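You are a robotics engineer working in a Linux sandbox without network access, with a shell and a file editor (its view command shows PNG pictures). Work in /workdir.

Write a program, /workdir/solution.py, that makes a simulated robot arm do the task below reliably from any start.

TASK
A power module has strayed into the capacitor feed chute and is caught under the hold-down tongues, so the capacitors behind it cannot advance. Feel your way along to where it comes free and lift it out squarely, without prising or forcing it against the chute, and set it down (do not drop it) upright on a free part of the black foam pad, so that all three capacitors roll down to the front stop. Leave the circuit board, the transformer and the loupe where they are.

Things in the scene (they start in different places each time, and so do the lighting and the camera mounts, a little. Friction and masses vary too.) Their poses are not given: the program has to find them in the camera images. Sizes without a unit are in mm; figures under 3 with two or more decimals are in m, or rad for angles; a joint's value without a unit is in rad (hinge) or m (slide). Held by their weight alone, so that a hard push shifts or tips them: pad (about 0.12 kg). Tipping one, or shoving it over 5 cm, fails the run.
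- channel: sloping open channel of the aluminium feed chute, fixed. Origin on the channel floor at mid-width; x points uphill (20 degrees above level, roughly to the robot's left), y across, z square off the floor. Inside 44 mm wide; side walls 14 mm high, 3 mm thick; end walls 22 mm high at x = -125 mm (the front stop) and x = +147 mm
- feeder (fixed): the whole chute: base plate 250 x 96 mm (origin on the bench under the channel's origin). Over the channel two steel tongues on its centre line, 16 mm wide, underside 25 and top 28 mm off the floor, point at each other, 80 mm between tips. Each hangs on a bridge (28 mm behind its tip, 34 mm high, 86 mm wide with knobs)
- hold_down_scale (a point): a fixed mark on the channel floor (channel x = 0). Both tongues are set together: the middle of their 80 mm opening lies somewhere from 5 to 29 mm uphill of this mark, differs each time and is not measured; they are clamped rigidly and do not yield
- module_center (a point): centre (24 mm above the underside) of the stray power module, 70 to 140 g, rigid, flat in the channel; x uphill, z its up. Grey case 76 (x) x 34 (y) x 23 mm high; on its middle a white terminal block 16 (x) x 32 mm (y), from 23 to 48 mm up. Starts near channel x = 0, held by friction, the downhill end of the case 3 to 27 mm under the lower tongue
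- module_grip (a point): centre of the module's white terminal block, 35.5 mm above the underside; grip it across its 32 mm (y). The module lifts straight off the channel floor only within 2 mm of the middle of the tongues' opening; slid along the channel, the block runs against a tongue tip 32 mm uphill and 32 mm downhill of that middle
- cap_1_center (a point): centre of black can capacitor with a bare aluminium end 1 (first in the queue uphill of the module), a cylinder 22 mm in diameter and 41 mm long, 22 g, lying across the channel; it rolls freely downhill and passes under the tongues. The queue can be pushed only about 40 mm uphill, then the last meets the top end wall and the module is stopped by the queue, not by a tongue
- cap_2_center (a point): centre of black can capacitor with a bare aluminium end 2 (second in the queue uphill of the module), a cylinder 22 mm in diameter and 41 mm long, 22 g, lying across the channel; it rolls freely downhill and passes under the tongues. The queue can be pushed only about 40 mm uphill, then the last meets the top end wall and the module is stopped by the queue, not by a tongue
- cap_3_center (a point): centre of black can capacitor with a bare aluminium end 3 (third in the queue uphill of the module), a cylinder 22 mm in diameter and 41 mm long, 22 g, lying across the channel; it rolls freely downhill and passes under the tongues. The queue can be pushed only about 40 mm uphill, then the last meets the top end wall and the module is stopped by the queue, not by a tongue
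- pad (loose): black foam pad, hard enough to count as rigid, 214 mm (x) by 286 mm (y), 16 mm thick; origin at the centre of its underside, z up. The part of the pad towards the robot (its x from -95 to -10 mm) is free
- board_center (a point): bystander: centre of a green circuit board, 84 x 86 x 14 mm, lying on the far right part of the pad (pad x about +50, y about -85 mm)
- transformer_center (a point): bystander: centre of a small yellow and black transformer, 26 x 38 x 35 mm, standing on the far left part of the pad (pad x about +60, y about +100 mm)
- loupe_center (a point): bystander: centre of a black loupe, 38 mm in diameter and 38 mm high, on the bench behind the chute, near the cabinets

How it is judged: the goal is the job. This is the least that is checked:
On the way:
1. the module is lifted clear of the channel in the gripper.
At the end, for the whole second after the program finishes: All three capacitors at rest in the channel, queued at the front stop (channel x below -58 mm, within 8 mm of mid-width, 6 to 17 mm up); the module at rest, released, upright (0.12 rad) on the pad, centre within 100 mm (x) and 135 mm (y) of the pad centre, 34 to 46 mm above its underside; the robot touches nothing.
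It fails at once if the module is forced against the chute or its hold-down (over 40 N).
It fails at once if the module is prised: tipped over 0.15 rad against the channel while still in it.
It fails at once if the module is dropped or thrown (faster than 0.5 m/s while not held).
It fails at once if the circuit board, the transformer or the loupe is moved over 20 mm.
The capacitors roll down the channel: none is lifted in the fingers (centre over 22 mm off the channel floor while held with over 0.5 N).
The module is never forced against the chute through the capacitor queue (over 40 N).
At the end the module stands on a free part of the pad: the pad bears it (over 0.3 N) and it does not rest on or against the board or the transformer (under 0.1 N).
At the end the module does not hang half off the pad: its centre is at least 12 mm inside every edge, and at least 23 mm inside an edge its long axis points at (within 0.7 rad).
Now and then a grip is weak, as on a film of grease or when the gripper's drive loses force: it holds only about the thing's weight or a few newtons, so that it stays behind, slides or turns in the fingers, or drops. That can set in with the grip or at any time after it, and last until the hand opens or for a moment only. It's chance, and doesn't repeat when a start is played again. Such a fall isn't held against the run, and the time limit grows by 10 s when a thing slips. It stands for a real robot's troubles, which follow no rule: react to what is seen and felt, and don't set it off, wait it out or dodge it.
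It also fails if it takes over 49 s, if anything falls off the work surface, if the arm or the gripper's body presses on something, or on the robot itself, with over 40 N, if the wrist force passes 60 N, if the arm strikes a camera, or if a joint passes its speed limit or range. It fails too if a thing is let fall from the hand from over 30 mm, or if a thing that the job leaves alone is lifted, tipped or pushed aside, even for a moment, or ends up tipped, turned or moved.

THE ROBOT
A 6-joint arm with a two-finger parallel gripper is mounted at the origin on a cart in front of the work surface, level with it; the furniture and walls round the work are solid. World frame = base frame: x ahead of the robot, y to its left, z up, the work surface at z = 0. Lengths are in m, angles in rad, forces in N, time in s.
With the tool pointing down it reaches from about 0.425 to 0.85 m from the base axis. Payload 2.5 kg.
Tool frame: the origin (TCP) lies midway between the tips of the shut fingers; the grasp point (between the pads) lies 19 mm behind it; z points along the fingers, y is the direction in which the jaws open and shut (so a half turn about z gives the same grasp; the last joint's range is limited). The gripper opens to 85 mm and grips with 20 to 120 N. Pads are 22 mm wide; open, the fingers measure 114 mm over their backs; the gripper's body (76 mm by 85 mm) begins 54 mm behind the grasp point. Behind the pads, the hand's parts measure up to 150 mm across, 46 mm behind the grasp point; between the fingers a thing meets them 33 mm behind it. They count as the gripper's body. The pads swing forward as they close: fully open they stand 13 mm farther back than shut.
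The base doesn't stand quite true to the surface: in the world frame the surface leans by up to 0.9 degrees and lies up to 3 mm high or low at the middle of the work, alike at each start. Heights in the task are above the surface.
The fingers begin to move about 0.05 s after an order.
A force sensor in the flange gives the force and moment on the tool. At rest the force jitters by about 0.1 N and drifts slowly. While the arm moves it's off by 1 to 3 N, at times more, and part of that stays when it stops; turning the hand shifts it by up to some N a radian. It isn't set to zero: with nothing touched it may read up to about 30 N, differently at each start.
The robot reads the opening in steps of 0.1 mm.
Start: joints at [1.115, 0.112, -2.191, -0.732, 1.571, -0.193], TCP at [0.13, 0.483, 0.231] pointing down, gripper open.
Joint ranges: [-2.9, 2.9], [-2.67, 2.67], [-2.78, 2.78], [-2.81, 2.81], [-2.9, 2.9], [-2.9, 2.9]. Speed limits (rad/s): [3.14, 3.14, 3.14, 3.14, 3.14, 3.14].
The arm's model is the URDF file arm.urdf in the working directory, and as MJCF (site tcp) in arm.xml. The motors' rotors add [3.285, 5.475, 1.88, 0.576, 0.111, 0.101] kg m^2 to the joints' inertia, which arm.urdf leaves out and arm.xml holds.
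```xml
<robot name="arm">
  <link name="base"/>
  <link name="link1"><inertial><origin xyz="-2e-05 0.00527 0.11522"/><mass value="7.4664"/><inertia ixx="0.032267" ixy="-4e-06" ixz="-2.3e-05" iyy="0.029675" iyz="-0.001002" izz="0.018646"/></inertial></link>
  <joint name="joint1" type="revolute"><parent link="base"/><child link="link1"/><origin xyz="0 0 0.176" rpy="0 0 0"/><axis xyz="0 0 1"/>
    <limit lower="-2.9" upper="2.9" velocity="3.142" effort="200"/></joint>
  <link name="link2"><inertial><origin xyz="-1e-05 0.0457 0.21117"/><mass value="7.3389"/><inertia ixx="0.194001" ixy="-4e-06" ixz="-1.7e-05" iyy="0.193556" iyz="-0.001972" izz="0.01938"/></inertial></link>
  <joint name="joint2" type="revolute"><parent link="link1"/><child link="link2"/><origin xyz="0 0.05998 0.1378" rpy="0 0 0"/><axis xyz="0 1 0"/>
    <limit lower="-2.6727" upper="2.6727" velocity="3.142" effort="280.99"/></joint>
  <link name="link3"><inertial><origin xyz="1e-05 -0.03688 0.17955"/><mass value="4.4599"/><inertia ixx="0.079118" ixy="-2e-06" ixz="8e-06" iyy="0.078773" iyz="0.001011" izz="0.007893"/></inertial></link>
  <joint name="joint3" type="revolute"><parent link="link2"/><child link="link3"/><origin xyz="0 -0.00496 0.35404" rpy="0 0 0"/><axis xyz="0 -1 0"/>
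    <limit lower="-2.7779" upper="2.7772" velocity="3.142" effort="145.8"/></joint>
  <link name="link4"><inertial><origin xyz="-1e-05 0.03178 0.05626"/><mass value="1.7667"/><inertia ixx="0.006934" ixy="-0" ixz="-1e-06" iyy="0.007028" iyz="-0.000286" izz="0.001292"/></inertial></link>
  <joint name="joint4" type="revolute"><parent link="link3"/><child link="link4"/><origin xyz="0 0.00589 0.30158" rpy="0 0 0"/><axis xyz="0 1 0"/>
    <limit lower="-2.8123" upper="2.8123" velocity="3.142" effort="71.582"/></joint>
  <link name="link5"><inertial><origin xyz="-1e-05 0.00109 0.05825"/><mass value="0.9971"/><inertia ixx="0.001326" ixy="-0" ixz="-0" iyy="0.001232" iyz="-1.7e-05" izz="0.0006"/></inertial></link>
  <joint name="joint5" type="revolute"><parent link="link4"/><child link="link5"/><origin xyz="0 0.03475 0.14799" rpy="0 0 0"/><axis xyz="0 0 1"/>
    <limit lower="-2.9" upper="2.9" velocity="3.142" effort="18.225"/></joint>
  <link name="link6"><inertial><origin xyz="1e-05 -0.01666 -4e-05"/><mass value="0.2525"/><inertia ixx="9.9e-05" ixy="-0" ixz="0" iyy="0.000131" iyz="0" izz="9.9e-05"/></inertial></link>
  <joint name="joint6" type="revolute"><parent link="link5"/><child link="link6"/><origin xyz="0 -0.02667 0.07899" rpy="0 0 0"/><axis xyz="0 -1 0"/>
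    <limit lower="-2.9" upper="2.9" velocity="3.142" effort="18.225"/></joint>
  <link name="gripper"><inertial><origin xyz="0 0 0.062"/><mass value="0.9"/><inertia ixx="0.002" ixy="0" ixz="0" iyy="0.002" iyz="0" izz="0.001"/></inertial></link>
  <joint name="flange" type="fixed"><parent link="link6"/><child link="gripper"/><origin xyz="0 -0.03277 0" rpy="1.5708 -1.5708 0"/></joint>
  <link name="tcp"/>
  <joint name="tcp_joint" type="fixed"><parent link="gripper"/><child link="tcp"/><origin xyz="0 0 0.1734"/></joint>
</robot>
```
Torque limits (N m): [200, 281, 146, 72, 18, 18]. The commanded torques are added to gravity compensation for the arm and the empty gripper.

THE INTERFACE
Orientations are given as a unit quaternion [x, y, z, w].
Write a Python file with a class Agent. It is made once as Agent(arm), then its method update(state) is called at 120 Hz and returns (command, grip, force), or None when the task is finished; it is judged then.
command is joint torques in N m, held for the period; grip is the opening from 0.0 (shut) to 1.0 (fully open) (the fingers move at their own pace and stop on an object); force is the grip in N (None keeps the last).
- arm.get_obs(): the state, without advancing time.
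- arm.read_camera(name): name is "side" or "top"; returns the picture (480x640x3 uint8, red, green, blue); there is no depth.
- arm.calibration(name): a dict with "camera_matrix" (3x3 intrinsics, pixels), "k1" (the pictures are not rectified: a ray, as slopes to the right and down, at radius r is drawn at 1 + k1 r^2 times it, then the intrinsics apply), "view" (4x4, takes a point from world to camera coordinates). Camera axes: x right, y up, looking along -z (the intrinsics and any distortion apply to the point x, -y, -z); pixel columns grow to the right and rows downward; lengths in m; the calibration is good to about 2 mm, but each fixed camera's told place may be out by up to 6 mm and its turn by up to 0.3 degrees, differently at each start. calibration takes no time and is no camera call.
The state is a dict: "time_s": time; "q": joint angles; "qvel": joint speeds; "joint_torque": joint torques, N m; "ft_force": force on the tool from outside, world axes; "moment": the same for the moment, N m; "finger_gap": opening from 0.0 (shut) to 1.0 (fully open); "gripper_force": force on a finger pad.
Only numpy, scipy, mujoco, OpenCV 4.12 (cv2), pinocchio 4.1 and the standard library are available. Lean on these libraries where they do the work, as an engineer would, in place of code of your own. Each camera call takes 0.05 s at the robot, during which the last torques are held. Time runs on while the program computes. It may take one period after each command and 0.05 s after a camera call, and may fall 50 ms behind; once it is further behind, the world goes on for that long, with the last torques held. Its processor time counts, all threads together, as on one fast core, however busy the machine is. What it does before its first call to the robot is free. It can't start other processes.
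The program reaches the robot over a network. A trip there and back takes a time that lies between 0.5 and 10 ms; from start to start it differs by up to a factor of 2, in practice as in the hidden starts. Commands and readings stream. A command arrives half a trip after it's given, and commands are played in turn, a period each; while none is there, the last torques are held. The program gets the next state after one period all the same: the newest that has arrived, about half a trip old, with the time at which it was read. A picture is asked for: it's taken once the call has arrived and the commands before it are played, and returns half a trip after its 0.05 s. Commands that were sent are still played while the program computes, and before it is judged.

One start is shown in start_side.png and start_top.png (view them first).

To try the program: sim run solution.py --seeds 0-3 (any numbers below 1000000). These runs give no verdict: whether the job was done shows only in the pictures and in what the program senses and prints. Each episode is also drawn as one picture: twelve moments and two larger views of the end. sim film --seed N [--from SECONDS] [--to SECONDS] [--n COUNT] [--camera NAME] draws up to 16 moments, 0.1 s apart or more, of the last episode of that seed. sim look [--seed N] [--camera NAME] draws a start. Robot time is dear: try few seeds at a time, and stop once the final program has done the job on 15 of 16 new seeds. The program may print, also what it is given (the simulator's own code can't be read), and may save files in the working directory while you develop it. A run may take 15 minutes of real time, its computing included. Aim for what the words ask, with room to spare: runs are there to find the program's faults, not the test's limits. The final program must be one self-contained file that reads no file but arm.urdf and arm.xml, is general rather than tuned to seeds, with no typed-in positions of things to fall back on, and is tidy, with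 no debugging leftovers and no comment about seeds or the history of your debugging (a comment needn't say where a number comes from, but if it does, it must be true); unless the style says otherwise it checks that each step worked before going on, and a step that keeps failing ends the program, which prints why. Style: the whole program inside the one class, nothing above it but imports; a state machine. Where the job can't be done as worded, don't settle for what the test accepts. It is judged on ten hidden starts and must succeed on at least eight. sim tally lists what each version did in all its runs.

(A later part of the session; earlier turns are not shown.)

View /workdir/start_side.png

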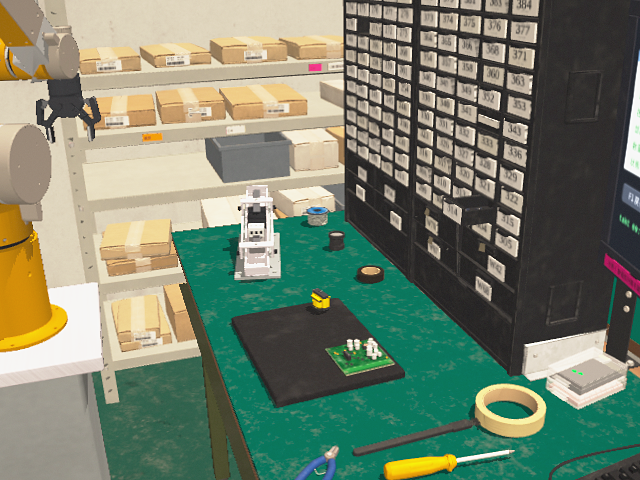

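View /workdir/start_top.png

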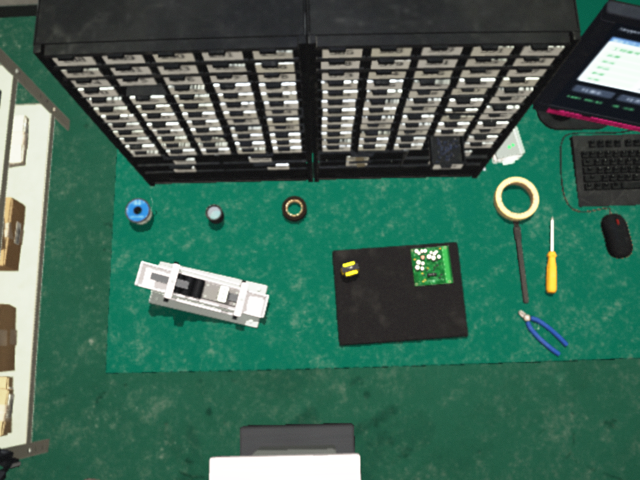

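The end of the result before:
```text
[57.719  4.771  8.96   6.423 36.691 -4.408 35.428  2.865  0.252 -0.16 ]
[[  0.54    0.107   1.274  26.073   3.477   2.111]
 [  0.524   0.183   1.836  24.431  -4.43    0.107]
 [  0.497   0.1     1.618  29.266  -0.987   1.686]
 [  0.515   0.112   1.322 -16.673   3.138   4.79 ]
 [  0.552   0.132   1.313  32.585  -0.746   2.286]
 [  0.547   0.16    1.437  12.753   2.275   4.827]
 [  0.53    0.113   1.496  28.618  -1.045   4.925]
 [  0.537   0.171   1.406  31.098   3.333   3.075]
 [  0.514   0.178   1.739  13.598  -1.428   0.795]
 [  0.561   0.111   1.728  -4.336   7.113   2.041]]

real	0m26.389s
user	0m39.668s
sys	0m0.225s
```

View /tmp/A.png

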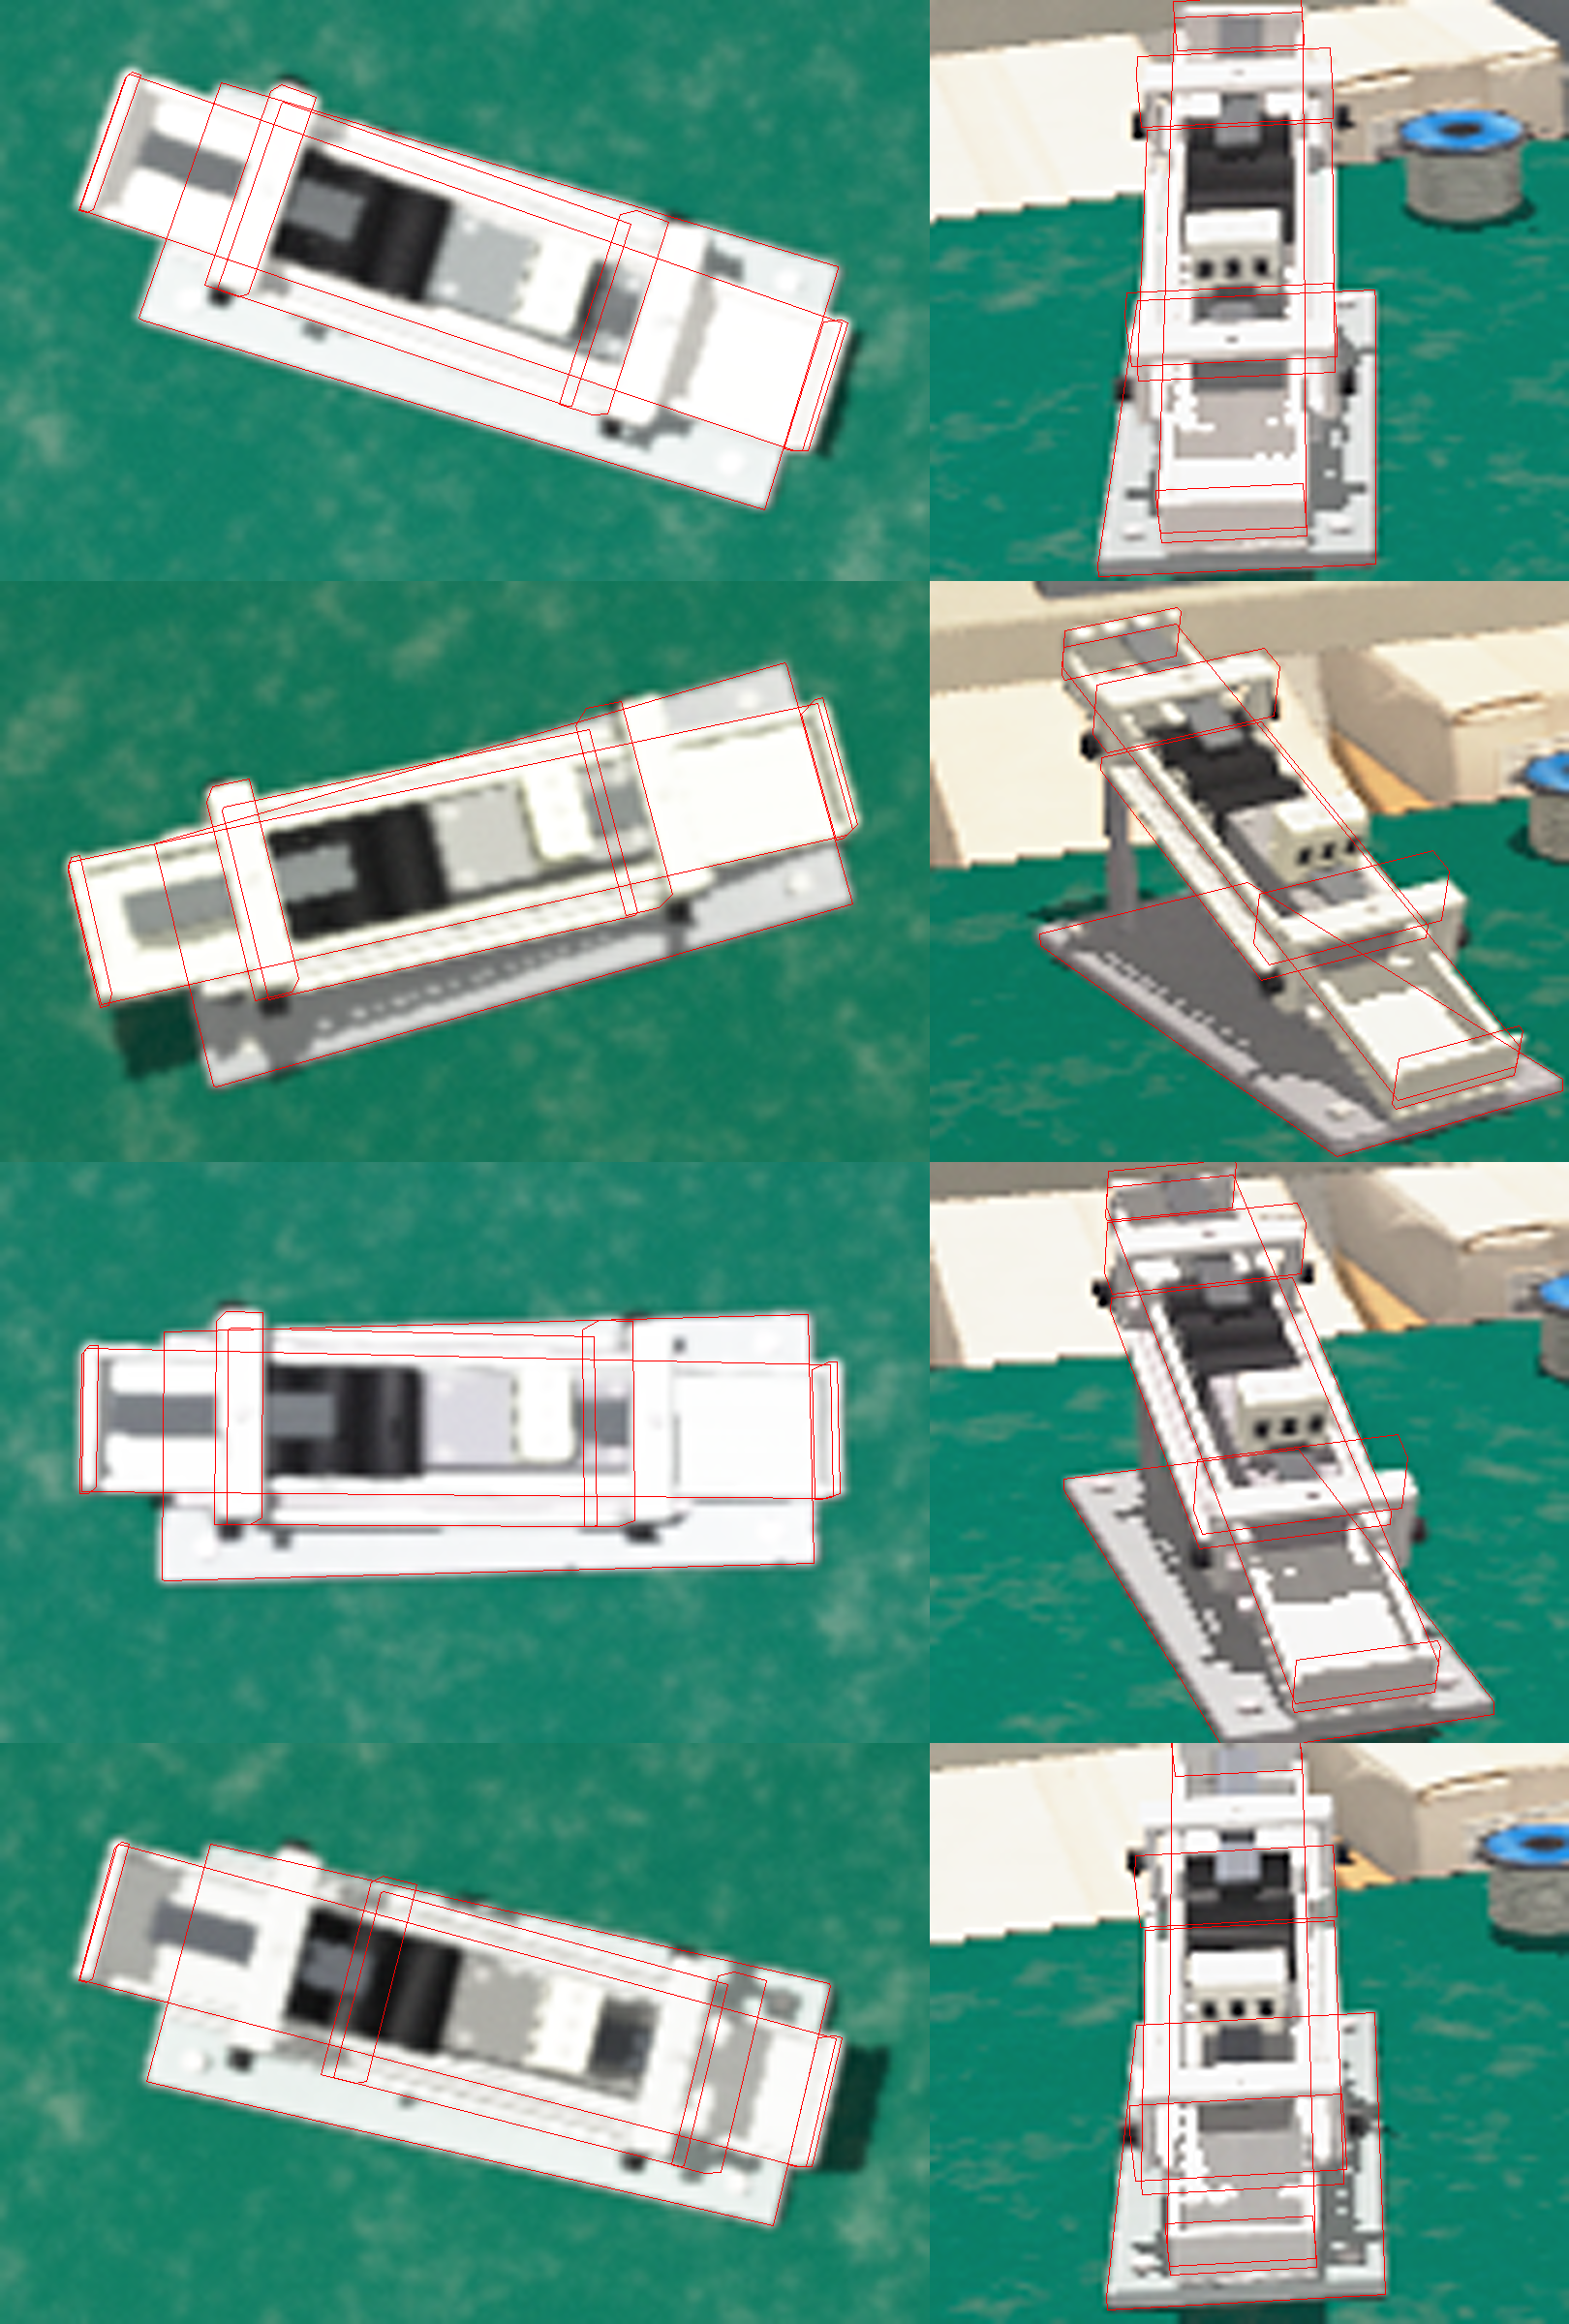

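```bash
cd /workdir; sed -i 's/box((m+68-bw,m+68+bw),(-by,by),(10,34)),box((m-68-bw,m-68+bw),(-by,by),(10,34)),box((m-68,m+68),(-ry,ry),(rz-6,rz))/box((m+68,m+68+bw),(-by,by),(4,34)),box((m-68-bw,m-68),(-by,by),(4,34)),box((-80,110),(-ry,ry),(rz-6,rz))/; s/g=np.array(\[55,6,0,6,36,4,33,14.\])/g=np.array([57,5,9,14,36,3,34,8.])/; s/p\[3\]\*1e3,0,0\]/np.clip(p[3]*1e3,8,26),0,0]/' geo.py; python geo.py; cat > rect.py <<'E'
from geo import *
x=np.load('fit.npy');T=[]
for k,p in enumerate(x[10:].reshape(-1,6)):
    d=pickle.load(open(f'data/s{k}.pkl','rb'));im,cal=d['top']
    Rc=Rot.from_euler('ZY',[p[2],-np.radians(20)]).as_matrix();o=np.array([p[0],p[1],x[0]*1e-3])
    X,Y=np.meshgrid(np.arange(-135,155,1/3),np.arange(-45,45,1/3));uv=proj(cal,np.stack([X,Y,X*0+25],-1)*1e-3@Rc.T+o).astype(np.float32)
    I=cv2.remap(im[...,::-1],uv[...,0],uv[...,1],cv2.INTER_CUBIC)
    for xx in (-125,-38,0,38,147): cv2.line(I,(3*(xx+135),0),(3*(xx+135),270),(0,0,255))
    for xx in (-68,-40,40,68): cv2.line(I,(int(3*(xx+p[3]+135)),0),(int(3*(xx+p[3]+135)),270),(255,0,0))
    for yy in (-17,17): cv2.line(I,(0,3*(yy+45)),(900,3*(yy+45)),(0,200,255))
    T.append(I)
cv2.imwrite('/tmp/B.png',np.vstack([np.hstack(T[i:i+2]) for i in range(0,10,2)]))
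E
python rect.py
```

View /tmp/B.png

```text
[57.362  5.194  8.942 14.366 36.571  2.361 35.41   3.312  0.214 -0.224]
[[ 0.54   0.107  1.274 18.854  3.441  2.055]
 [ 0.524  0.183  1.835 16.946 -4.371  0.018]
 [ 0.497  0.099  1.618 22.203 -0.908  1.641]
 [ 0.515  0.112  1.322 12.055  3.119  4.708]
 [ 0.552  0.131  1.313 26.292 -0.777  2.283]
 [ 0.547  0.16   1.437  5.02   2.302  4.8  ]
 [ 0.53   0.113  1.495 21.661 -0.926  4.904]
 [ 0.537  0.171  1.406 24.061  3.401  3.026]
 [ 0.514  0.178  1.738  6.153 -1.327  0.728]
 [ 0.561  0.111  1.729  3.952  7.102  2.016]]
```

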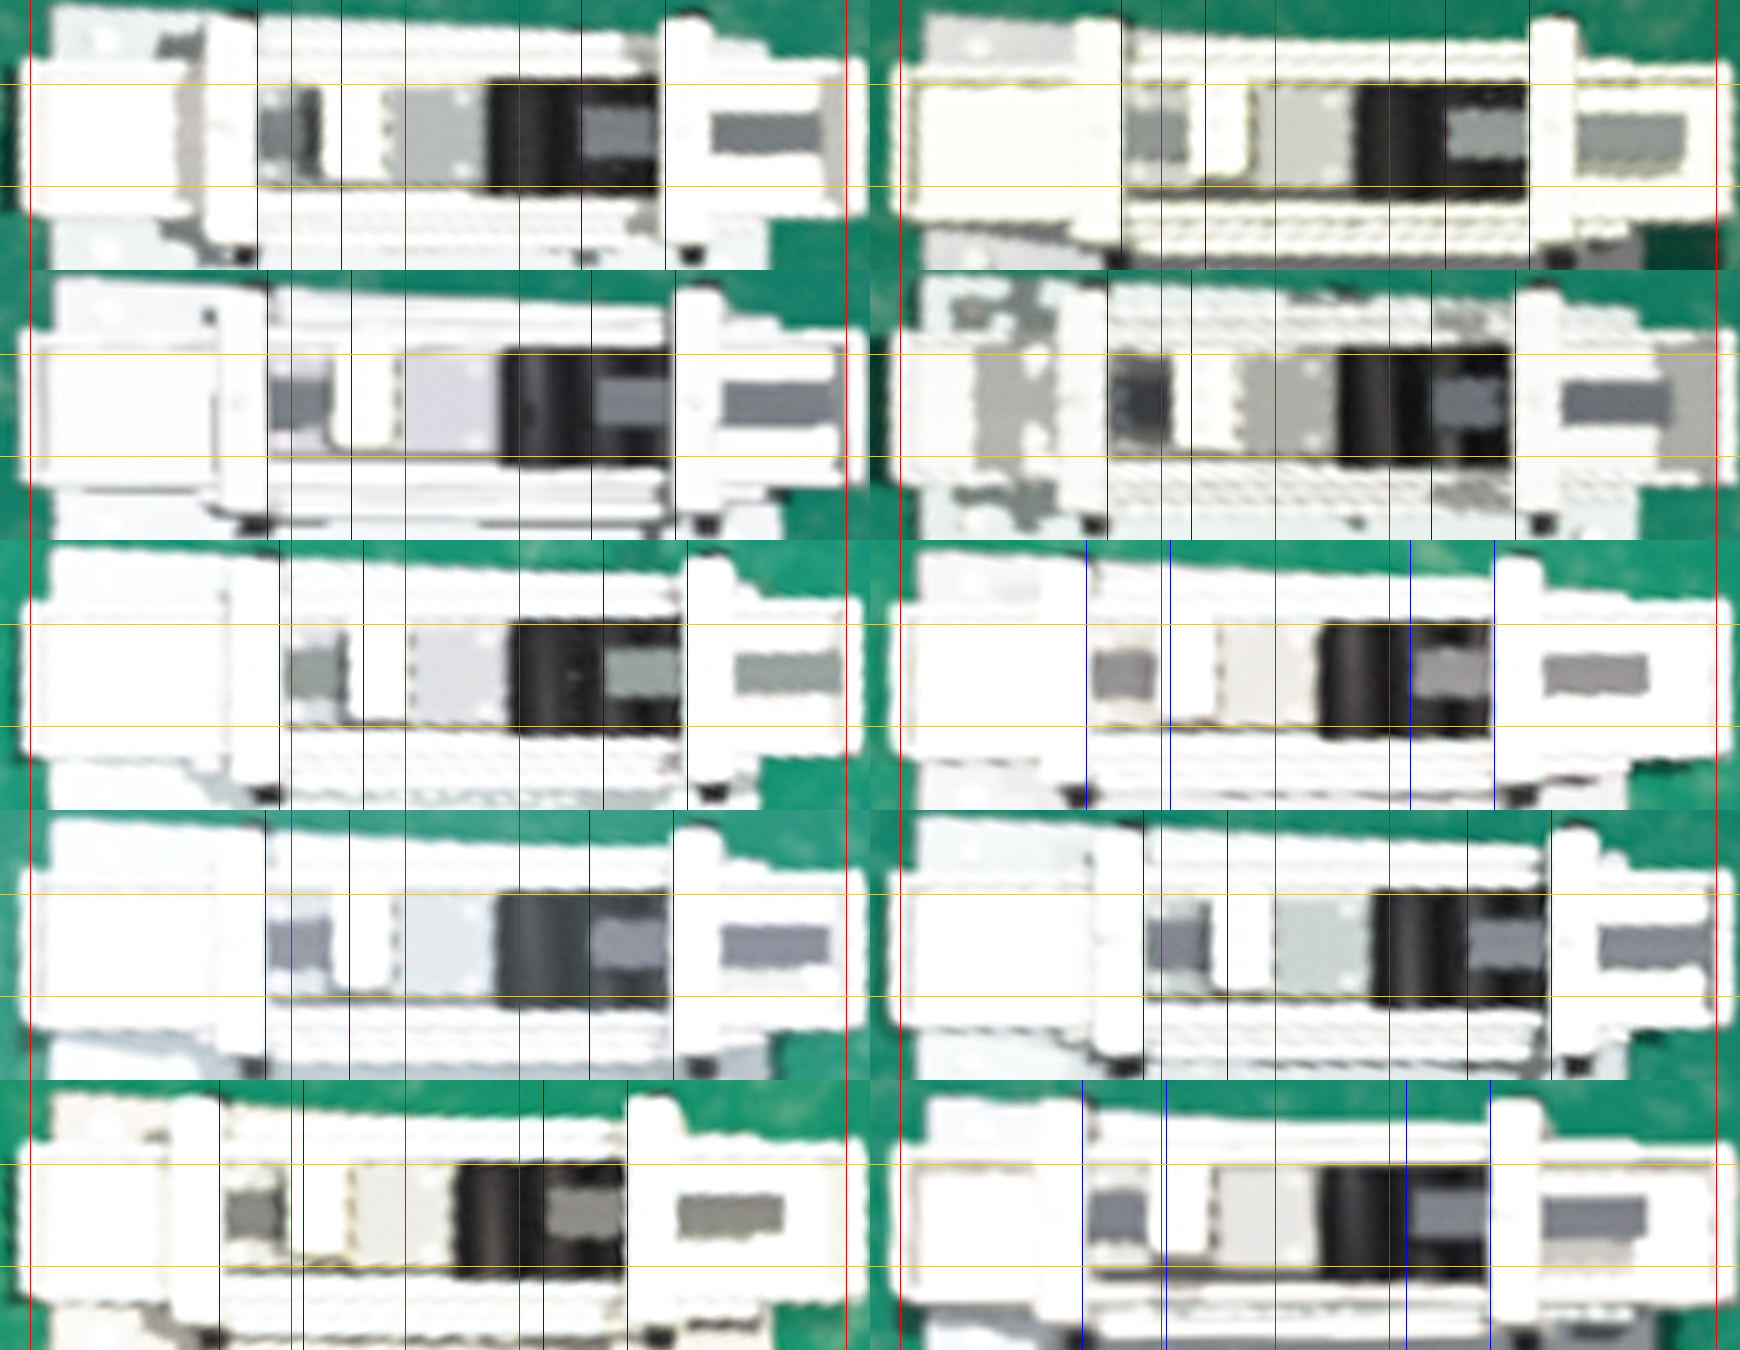

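```bash
cd /workdir; cat > solution.py <<'E'
import itertools

import cv2
import mujoco
import numpy as np
from scipy.optimize import least_squares
from scipy.spatial.transform import Rotation


class Agent:
    """Frees the power module from the feed chute and stands it on the foam pad."""

    DT = 1 / 120
    SLOPE = np.radians(20)
    CHANNEL_HEIGHT = 0.0574
    BRIDGE_NEAR, BRIDGE_FAR, BRIDGE_TOP = 0.068, 0.082, 0.034
    CHANNEL_HALF_WIDTH = 0.025
    STOP_TO_MIDDLE = 0.032
    PAD_TOP = 0.016
    PAD_SPOT = (-0.052, 0.030)
    FULL_GAP, WORK_GAP, BLOCK_WIDTH = 0.085, 0.052, 0.032
    FINGER_HALF_WIDTH = 0.011
    GRIP_HEIGHT = 0.026
    GRIP_FORCE = 60.0

    class Failure(Exception):
        """A step that cannot be put right."""

    def __init__(self, arm):
        self.arm = arm
        self.model = mujoco.MjModel.from_xml_path("arm.xml")
        self.model.opt.gravity[:] = 0
        self.data = mujoco.MjData(self.model)
        self.cameras = {name: arm.calibration(name) for name in ("top", "side")}
        self.gap_order = self.FULL_GAP
        self.q_ref = None
        self.qvel_ref = np.zeros(6)
        self.integral = np.zeros(6)
        self.state = "look"
        self.step = self.look()

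    def update(self, obs):
        self.sense(obs)
        while True:
            try:
                next(self.step)
                return self.servo(), self.gap_order / self.FULL_GAP, self.GRIP_FORCE
            except StopIteration as end:
                self.state = end.value
            except self.Failure as failure:
                print(f"Stopped in state '{self.state}': {failure}")
                return None
            if self.state == "done":
                return None
            self.step = getattr(self, self.state)()

    # ---------------------------------------------------------------- states

    def look(self):
        picture = self.arm.read_camera("top")
        self.find_chute(picture)
        self.find_pad(picture)
        self.module_x = self.find_module_in_channel(picture)
        print(self.origin, self.middle, self.module_x, self.pad_centre, self.pad_yaw)
        yield
        return "survey"

    def survey(self):
        x, y, z = self.axes.T
        tool = self.tool_for(self.axes)
        self.gap_order = self.WORK_GAP
        swing = self.swing(self.WORK_GAP)
        bridge = self.middle + (self.BRIDGE_NEAR + self.BRIDGE_FAR) / 2
        yield from self.move(self.at(bridge, 0, 0.10), tool)
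        yield from self.move(self.at(bridge, 0, self.BRIDGE_TOP + 0.012))
        touch = yield from self.feel(-z, 0.032)
        self.origin += z * (self.local(touch)[2] + swing - self.BRIDGE_TOP)
        print('z', self.origin)
        face = self.middle + self.BRIDGE_FAR + self.FINGER_HALF_WIDTH
        yield from self.move(self.at(bridge, 0, 0.038))
        yield from self.move(self.at(face + 0.016, 0, 0.038))
        yield from self.move(self.at(face + 0.016, 0, 0.024))
        touch = yield from self.feel(-x, 0.034)
        self.origin += x * (self.local(touch)[0] - face)
        print('x', self.origin)
        yield from self.move(self.at(0.140, 0, 0.026))
        self.gap_order = self.FULL_GAP
        yield from self.wait(0.4)
        yield from self.move(self.at(0.140, 0, 0.008 - self.swing(self.FULL_GAP)))
        touch = yield from self.feel(y, 0.036)
        self.origin += y * (self.local(touch)[1] - (self.FULL_GAP / 2 - self.CHANNEL_HALF_WIDTH))
        print('y', self.origin)
        yield from self.move(self.at(0.140, 0, 0.0))
        yield from self.move(self.at(0.140, 0, 0.058))
        return "grip"

    def grip(self):
        self.gap_order = self.WORK_GAP
        yield from self.move(self.at(self.module_x, 0, 0.058))
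        yield from self.move(self.at(self.module_x, 0, self.GRIP_HEIGHT))
        yield from self.wait(0.2)
        self.gap_order = 0
        yield from self.wait(0.7)
        print('gap', self.gap, self.obs["gripper_force"])
        return "find_stop"

    def find_stop(self):
        x = self.axes[:, 0]
        yield from self.move(self.goal + 0.004 * x)
        touch = yield from self.feel(-x, self.module_x - self.middle + self.STOP_TO_MIDDLE + 0.010, speed=0.008)
        self.stop = self.local(touch)
        print('stop', self.stop, self.middle - self.STOP_TO_MIDDLE)
        return "lift"

    def lift(self):
        x, _, z = self.axes.T
        yield from self.move(self.at(self.stop[0] + self.STOP_TO_MIDDLE, 0, self.GRIP_HEIGHT + 0.0008), speed=0.04)
        yield from self.wait(0.3)
        yield from self.move(self.goal + 0.032 * z, speed=0.03)
        yield from self.move(self.goal + 0.03 * z)
        return "carry"

    def carry(self):
        axes = Rotation.from_euler("z", self.pad_yaw).as_matrix()
        spot = self.pad_centre + axes @ [*self.PAD_SPOT, self.PAD_TOP + self.GRIP_HEIGHT]
        tool = self.tool_for(Rotation.from_euler("z", self.pad_yaw + np.pi / 2).as_matrix())
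        yield from self.move(spot + [0, 0, 0.06], tool)
        yield from self.move(spot + [0, 0, 0.012])
        touch = yield from self.feel(np.array([0, 0, -1.0]), 0.03)
        print('pad', touch - spot)
        self.gap_order = self.WORK_GAP
        yield from self.wait(0.5)
        yield from self.move(self.goal + [0, 0, 0.10])
        return "done"

    # ---------------------------------------------------------------- motion

    def wait(self, seconds):
        for _ in range(round(seconds / self.DT)):
            yield

    def move(self, position, tool=None, speed=0.25):
        start, start_tool = self.goal, self.goal_tool
        turn = np.zeros(3) if tool is None else Rotation.from_matrix(tool @ start_tool.T).as_rotvec()
        length = np.linalg.norm(position - start)
        duration = max(length / speed, np.linalg.norm(turn) / 0.9, 2.2 * np.sqrt(length), 0.2)
        for t in np.linspace(0, 1, round(duration / self.DT) + 1)[1:]:
            s = t ** 3 * (10 - 15 * t + 6 * t * t)
            self.goal = start + s * (position - start)
            self.goal_tool = Rotation.from_rotvec(s * turn).as_matrix() @ start_tool
            yield

    def feel(self, direction, reach, speed=0.015, limit=6.0):
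        yield from self.wait(0.15)
        start, zero, travel, pace = self.goal, self.force, 0.0, 0.0
        while travel < reach:
            pace = min(speed, pace + 0.15 * self.DT)
            travel += pace * self.DT
            self.goal = start + travel * direction
            yield
            if (zero - self.force) @ direction > limit:
                return self.tcp
        raise self.Failure("nothing felt")

    def at(self, *point):
        return self.origin + self.axes @ point

    def local(self, point):
        return (point - self.origin) @ self.axes

    def swing(self, gap):
        return 0.013 * (gap / self.FULL_GAP) ** 3

    def tool_for(self, axes):
        options = (axes * [1, -1, -1], axes * [-1, 1, -1])
        return max(options, key=lambda tool: tool[:, 1] @ self.goal_tool[:, 1])

    # --------------------------------------------------------------- control

    def kinematics(self, q):
        self.data.qpos[:] = q
        mujoco.mj_kinematics(self.model, self.data)
        mujoco.mj_comPos(self.model, self.data)
        site = self.data.site("tcp")
        jacobian = np.zeros((6, 6))
        mujoco.mj_jacSite(self.model, self.data, jacobian[:3], jacobian[3:], site.id)
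        return site.xpos.copy(), site.xmat.reshape(3, 3).copy(), jacobian

    def sense(self, obs):
        self.obs = obs
        self.tcp, self.tool, _ = self.kinematics(obs["q"])
        self.gap = obs["finger_gap"] * self.FULL_GAP
        if self.q_ref is None:
            self.q_ref = np.array(obs["q"])
            self.goal, self.goal_tool = self.tcp, self.tool
            self.force = np.array(obs["ft_force"])
        self.force = self.force + 0.5 * (obs["ft_force"] - self.force)

    def servo(self):
        position, tool, jacobian = self.kinematics(self.q_ref)
        error = np.r_[self.goal - position, Rotation.from_matrix(self.goal_tool @ tool.T).as_rotvec()]
        qvel_ref = np.clip(np.linalg.solve(jacobian, error) / self.DT, -2.5, 2.5)
        qacc_ref = np.clip((qvel_ref - self.qvel_ref) / self.DT, -8, 8)
        lag = self.q_ref - self.DT * self.qvel_ref - self.obs["q"]
        speed_lag = self.qvel_ref - self.obs["qvel"]
        self.q_ref, self.qvel_ref = self.q_ref + qvel_ref * self.DT, qvel_ref
        self.integral = np.clip(self.integral + 5 * lag * self.DT, -0.02, 0.02)
        self.data.qpos[:], self.data.qvel[:] = self.obs["q"], qvel_ref
        self.data.qacc[:] = qacc_ref + 500 * (lag + self.integral) + 34 * speed_lag
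        mujoco.mj_inverse(self.model, self.data)
        return self.data.qfrc_inverse.copy()

    # ---------------------------------------------------------------- vision

    def project(self, camera, points):
        cal = self.cameras[camera]
        seen = points @ cal["view"][:3, :3].T + cal["view"][:3, 3]
        slopes = seen[..., :2] * [1, -1] / -seen[..., 2:]
        slopes = slopes * (1 + cal["k1"] * (slopes ** 2).sum(-1, keepdims=True))
        return slopes * np.diag(cal["camera_matrix"])[:2] + cal["camera_matrix"][:2, 2]

    def unproject(self, camera, pixels, height):
        cal = self.cameras[camera]
        slopes = cv2.undistortPoints(np.asarray(pixels, float).reshape(-1, 1, 2), cal["camera_matrix"],
                                     np.array([cal["k1"], 0, 0, 0]))[:, 0]
        pose = np.linalg.inv(cal["view"])
        rays = np.c_[slopes * [1, -1], -np.ones(len(slopes))] @ pose[:3, :3].T
        return pose[:3, 3] + rays * ((height - pose[2, 3]) / rays[:, 2:])

    @staticmethod
    def box(x, y, z):
        return np.array(list(itertools.product(x, y, z)))

    def outline_distance(self, camera, boxes, pixels):
        distances = []
        for corners in self.project(camera, boxes):
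            hull = corners[cv2.convexHull(corners.astype(np.float32), returnPoints=False)[:, 0]]
            normals = (np.roll(hull, -1, 0) - hull)[:, ::-1] * [1, -1]
            normals /= np.linalg.norm(normals, axis=1, keepdims=True)
            distances.append((pixels @ normals.T - (hull * normals).sum(1)).max(1))
        return np.min(distances, 0)

    @staticmethod
    def not_green(picture):
        red, green = picture[..., 0].astype(np.float32), picture[..., 1].astype(np.float32)
        return (green - red) / (green + red + 10) < 0.2

    def blobs(self, mask, height, length, width):
        found = []
        contours, links = cv2.findContours(mask.astype(np.uint8), cv2.RETR_CCOMP, cv2.CHAIN_APPROX_NONE)
        for contour, link in zip(contours, links[0]):
            if len(contour) < 40 or link[3] >= 0:
                continue
            flat = self.unproject("top", contour, height)[:, :2]
            centre, sides, angle = cv2.minAreaRect(flat.astype(np.float32))
            yaw = (np.radians(angle) + (np.pi / 2 if sides[1] > sides[0] else 0)) % np.pi
            misfit = abs(max(sides) / length - 1) + abs(min(sides) / width - 1)
            if misfit < 0.5 and 0.35 < np.hypot(*centre) < 0.9:
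                found.append((misfit, contour[:, 0].astype(float), np.array(centre), yaw))
        return [blob[1:] for blob in sorted(found, key=lambda blob: blob[0])]

    def chute_boxes(self, x, y, yaw, middle):
        plate = self.box((-0.116, 0.134), (-0.048, 0.048), (0, 0.005))
        sloping = np.array([
            self.box((-0.128, 0.150), (-0.025, 0.025), (-0.003, 0.014)),
            self.box((-0.128, -0.125), (-0.025, 0.025), (0, 0.022)),
            self.box((0.147, 0.150), (-0.025, 0.025), (0, 0.022)),
            self.box((-0.080, 0.110), (-0.035, 0.035), (-0.003, 0.003)),
            *(self.box((middle + side * self.BRIDGE_NEAR, middle + side * self.BRIDGE_FAR),
                       (-0.0365, 0.0365), (0.004, self.BRIDGE_TOP)) for side in (-1, 1))])
        sloping = sloping @ Rotation.from_euler("y", -self.SLOPE).as_matrix().T + [0, 0, self.CHANNEL_HEIGHT]
        return np.concatenate([plate[None], sloping]) @ Rotation.from_euler("z", yaw).as_matrix().T + [x, y, 0]

    def find_chute(self, picture):
        for outline, centre, yaw in self.blobs(self.not_green(picture), 0.04, 0.29, 0.105):
            fit = least_squares(
                lambda p: self.outline_distance("top", self.chute_boxes(*p[:3], 0.017), outline) - 0.2,
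                [*centre, yaw], x_scale=[0.001, 0.001, 0.01], loss="soft_l1", f_scale=0.5, ftol=1e-4)
            if np.median(np.abs(fit.fun)) < 0.8:
                self.origin = np.array([*fit.x[:2], self.CHANNEL_HEIGHT])
                self.seen_origin = self.origin.copy()
                self.axes = Rotation.from_euler("ZY", [fit.x[2], -self.SLOPE]).as_matrix()
                break
        else:
            raise self.Failure("the chute is not to be seen")
        xs, light = self.profile(picture, np.r_[-0.016:-0.011:3j, 0.011:0.016:3j], self.BRIDGE_TOP)
        self.middle = self.dark_run(xs, light)[1] - self.BRIDGE_NEAR

    def profile(self, picture, ys, z):
        xs = np.arange(-0.124, 0.147, 0.0005)
        points = np.stack(np.broadcast_arrays(xs, np.asarray(ys)[:, None], z), -1)
        pixels = self.project("top", points @ self.axes.T + self.seen_origin).astype(np.float32)
        grey = cv2.cvtColor(picture, cv2.COLOR_RGB2GRAY)
        return xs, cv2.remap(grey, pixels, None, cv2.INTER_LINEAR).mean(0)

    def dark_run(self, xs, light):
        dark = light < (np.percentile(light, 5) + np.percentile(light, 60)) / 2
        edges = np.flatnonzero(np.diff(np.r_[0, dark, 0])).reshape(-1, 2)
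        first, last = max(edges, key=lambda run: run[1] - run[0])
        return xs[first], xs[last - 1]

    def find_module_in_channel(self, picture):
        xs, light = self.profile(picture, np.r_[-0.013:0.013:9j], 0.023)
        return self.dark_run(xs, light)[0] - 0.038

    def find_pad(self, picture):
        mask = self.not_green(picture) & (picture.max(2) < 130)
        mask = cv2.morphologyEx(mask.astype(np.uint8), cv2.MORPH_OPEN, np.ones((5, 5)))
        slab = self.box((-0.107, 0.107), (-0.143, 0.143), (0, self.PAD_TOP))[None]
        for outline, centre, yaw in self.blobs(mask, self.PAD_TOP, 0.286, 0.214):
            fit = least_squares(
                lambda p: self.outline_distance(
                    "top", slab @ Rotation.from_euler("z", p[2]).as_matrix().T + [p[0], p[1], 0], outline),
                [*centre, yaw - np.pi / 2], x_scale=[0.001, 0.001, 0.01], loss="cauchy", ftol=1e-4)
            if np.median(np.abs(fit.fun)) < 2:
                self.pad_centre, self.pad_yaw = np.array([*fit.x[:2], 0]), fit.x[2]
                return
        raise self.Failure("the pad is not to be seen")
E
cat > tv.py <<'E'
import pickle,time,numpy as np,glob,cv2
from solution import Agent
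np.set_printoptions(precision=4,suppress=True)
class Arm:
    def __init__(s,d): s.d=d
    def calibration(s,n): return s.d[n][1]
    def read_camera(s,n): return s.d[n][0]
for k in range(10):
    d=pickle.load(open(f'data/s{k}.pkl','rb'));a=Agent(Arm(d));t=time.time();im=d['top'][0]
    a.find_chute(im);a.find_pad(im);mx=a.find_module_in_channel(im)
    print(k,a.origin,np.arctan2(a.axes[1,0],a.axes[0,0]).round(3),round(a.middle*1e3,1),round(mx*1e3,1),round((mx-a.middle)*1e3,1),a.pad_centre,round(a.pad_yaw,3),round(time.time()-t,3))
print(a.kinematics([1.115, 0.112, -2.191, -0.732, 1.571, -0.193])[:2])
E
python tv.py
cat > devtail.py <<'E'


_Base = Agent
class Agent(_Base):
    def __init__(s, arm):
        import pickle, os
        outer = s
        class A:
            def calibration(_, n): return arm.calibration(n)
            def get_obs(_): return arm.get_obs()
            def read_camera(_, n):
                im = arm.read_camera(n); outer._pics.append((outer.obs['time_s'], n, im)); return im
        s._pics = []; s._log = []; s._last = None
        np.set_printoptions(precision=4, suppress=True)
        super().__init__(A())
    def update(s, obs):
        import pickle, os
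        out = super().update(obs)
        if s.state != s._last:
            print(f"[{obs['time_s']:.2f}] {s.state}"); s._last = s.state
        s._log.append(dict(obs, state=s.state, tcp=s.tcp, tool=s.tool, goal=s.goal, gtool=s.goal_tool, qref=s.q_ref, tau=None if out is None else out[0], order=s.gap_order))
        if out is None or (obs['time_s'] > 48 and len(s._log) % 240 == 0):
            if out is None: 
                for n in ('top', 'side'): s.arm.read_camera(n)
            name = 'logs/%.0f_%.0f.pkl' % tuple(1e3 * s.seen_origin[:2])
            print(name)
            keep = {k: v for k, v in s.__dict__.items() if isinstance(v, (np.ndarray, float, int))}
            pickle.dump(dict(log=s._log, pics=s._pics, cams=s.cameras, **{'v': keep}), open(name, 'wb'))
        return out
E
mkdir -p logs; python -c "import matplotlib; print(matplotlib.__version__)"
```

```text
Traceback (most recent call last):
  File "/workdir/tv.py", line 10, in <module>
    a.find_chute(im);a.find_pad(im);mx=a.find_module_in_channel(im)
                     ~~~~~~~~~~^^^^
  File "/workdir/solution.py", line 318, in find_pad
    raise self.Failure("the pad is not to be seen")
solution.Agent.Failure: the pad is not to be seen
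Traceback (most recent call last):
  File "<string>", line 1, in <module>
    import matplotlib; print(matplotlib.__version__)
    ^^^^^^^^^^^^^^^^^
ModuleNotFoundError: No module named 'matplotlib'
```

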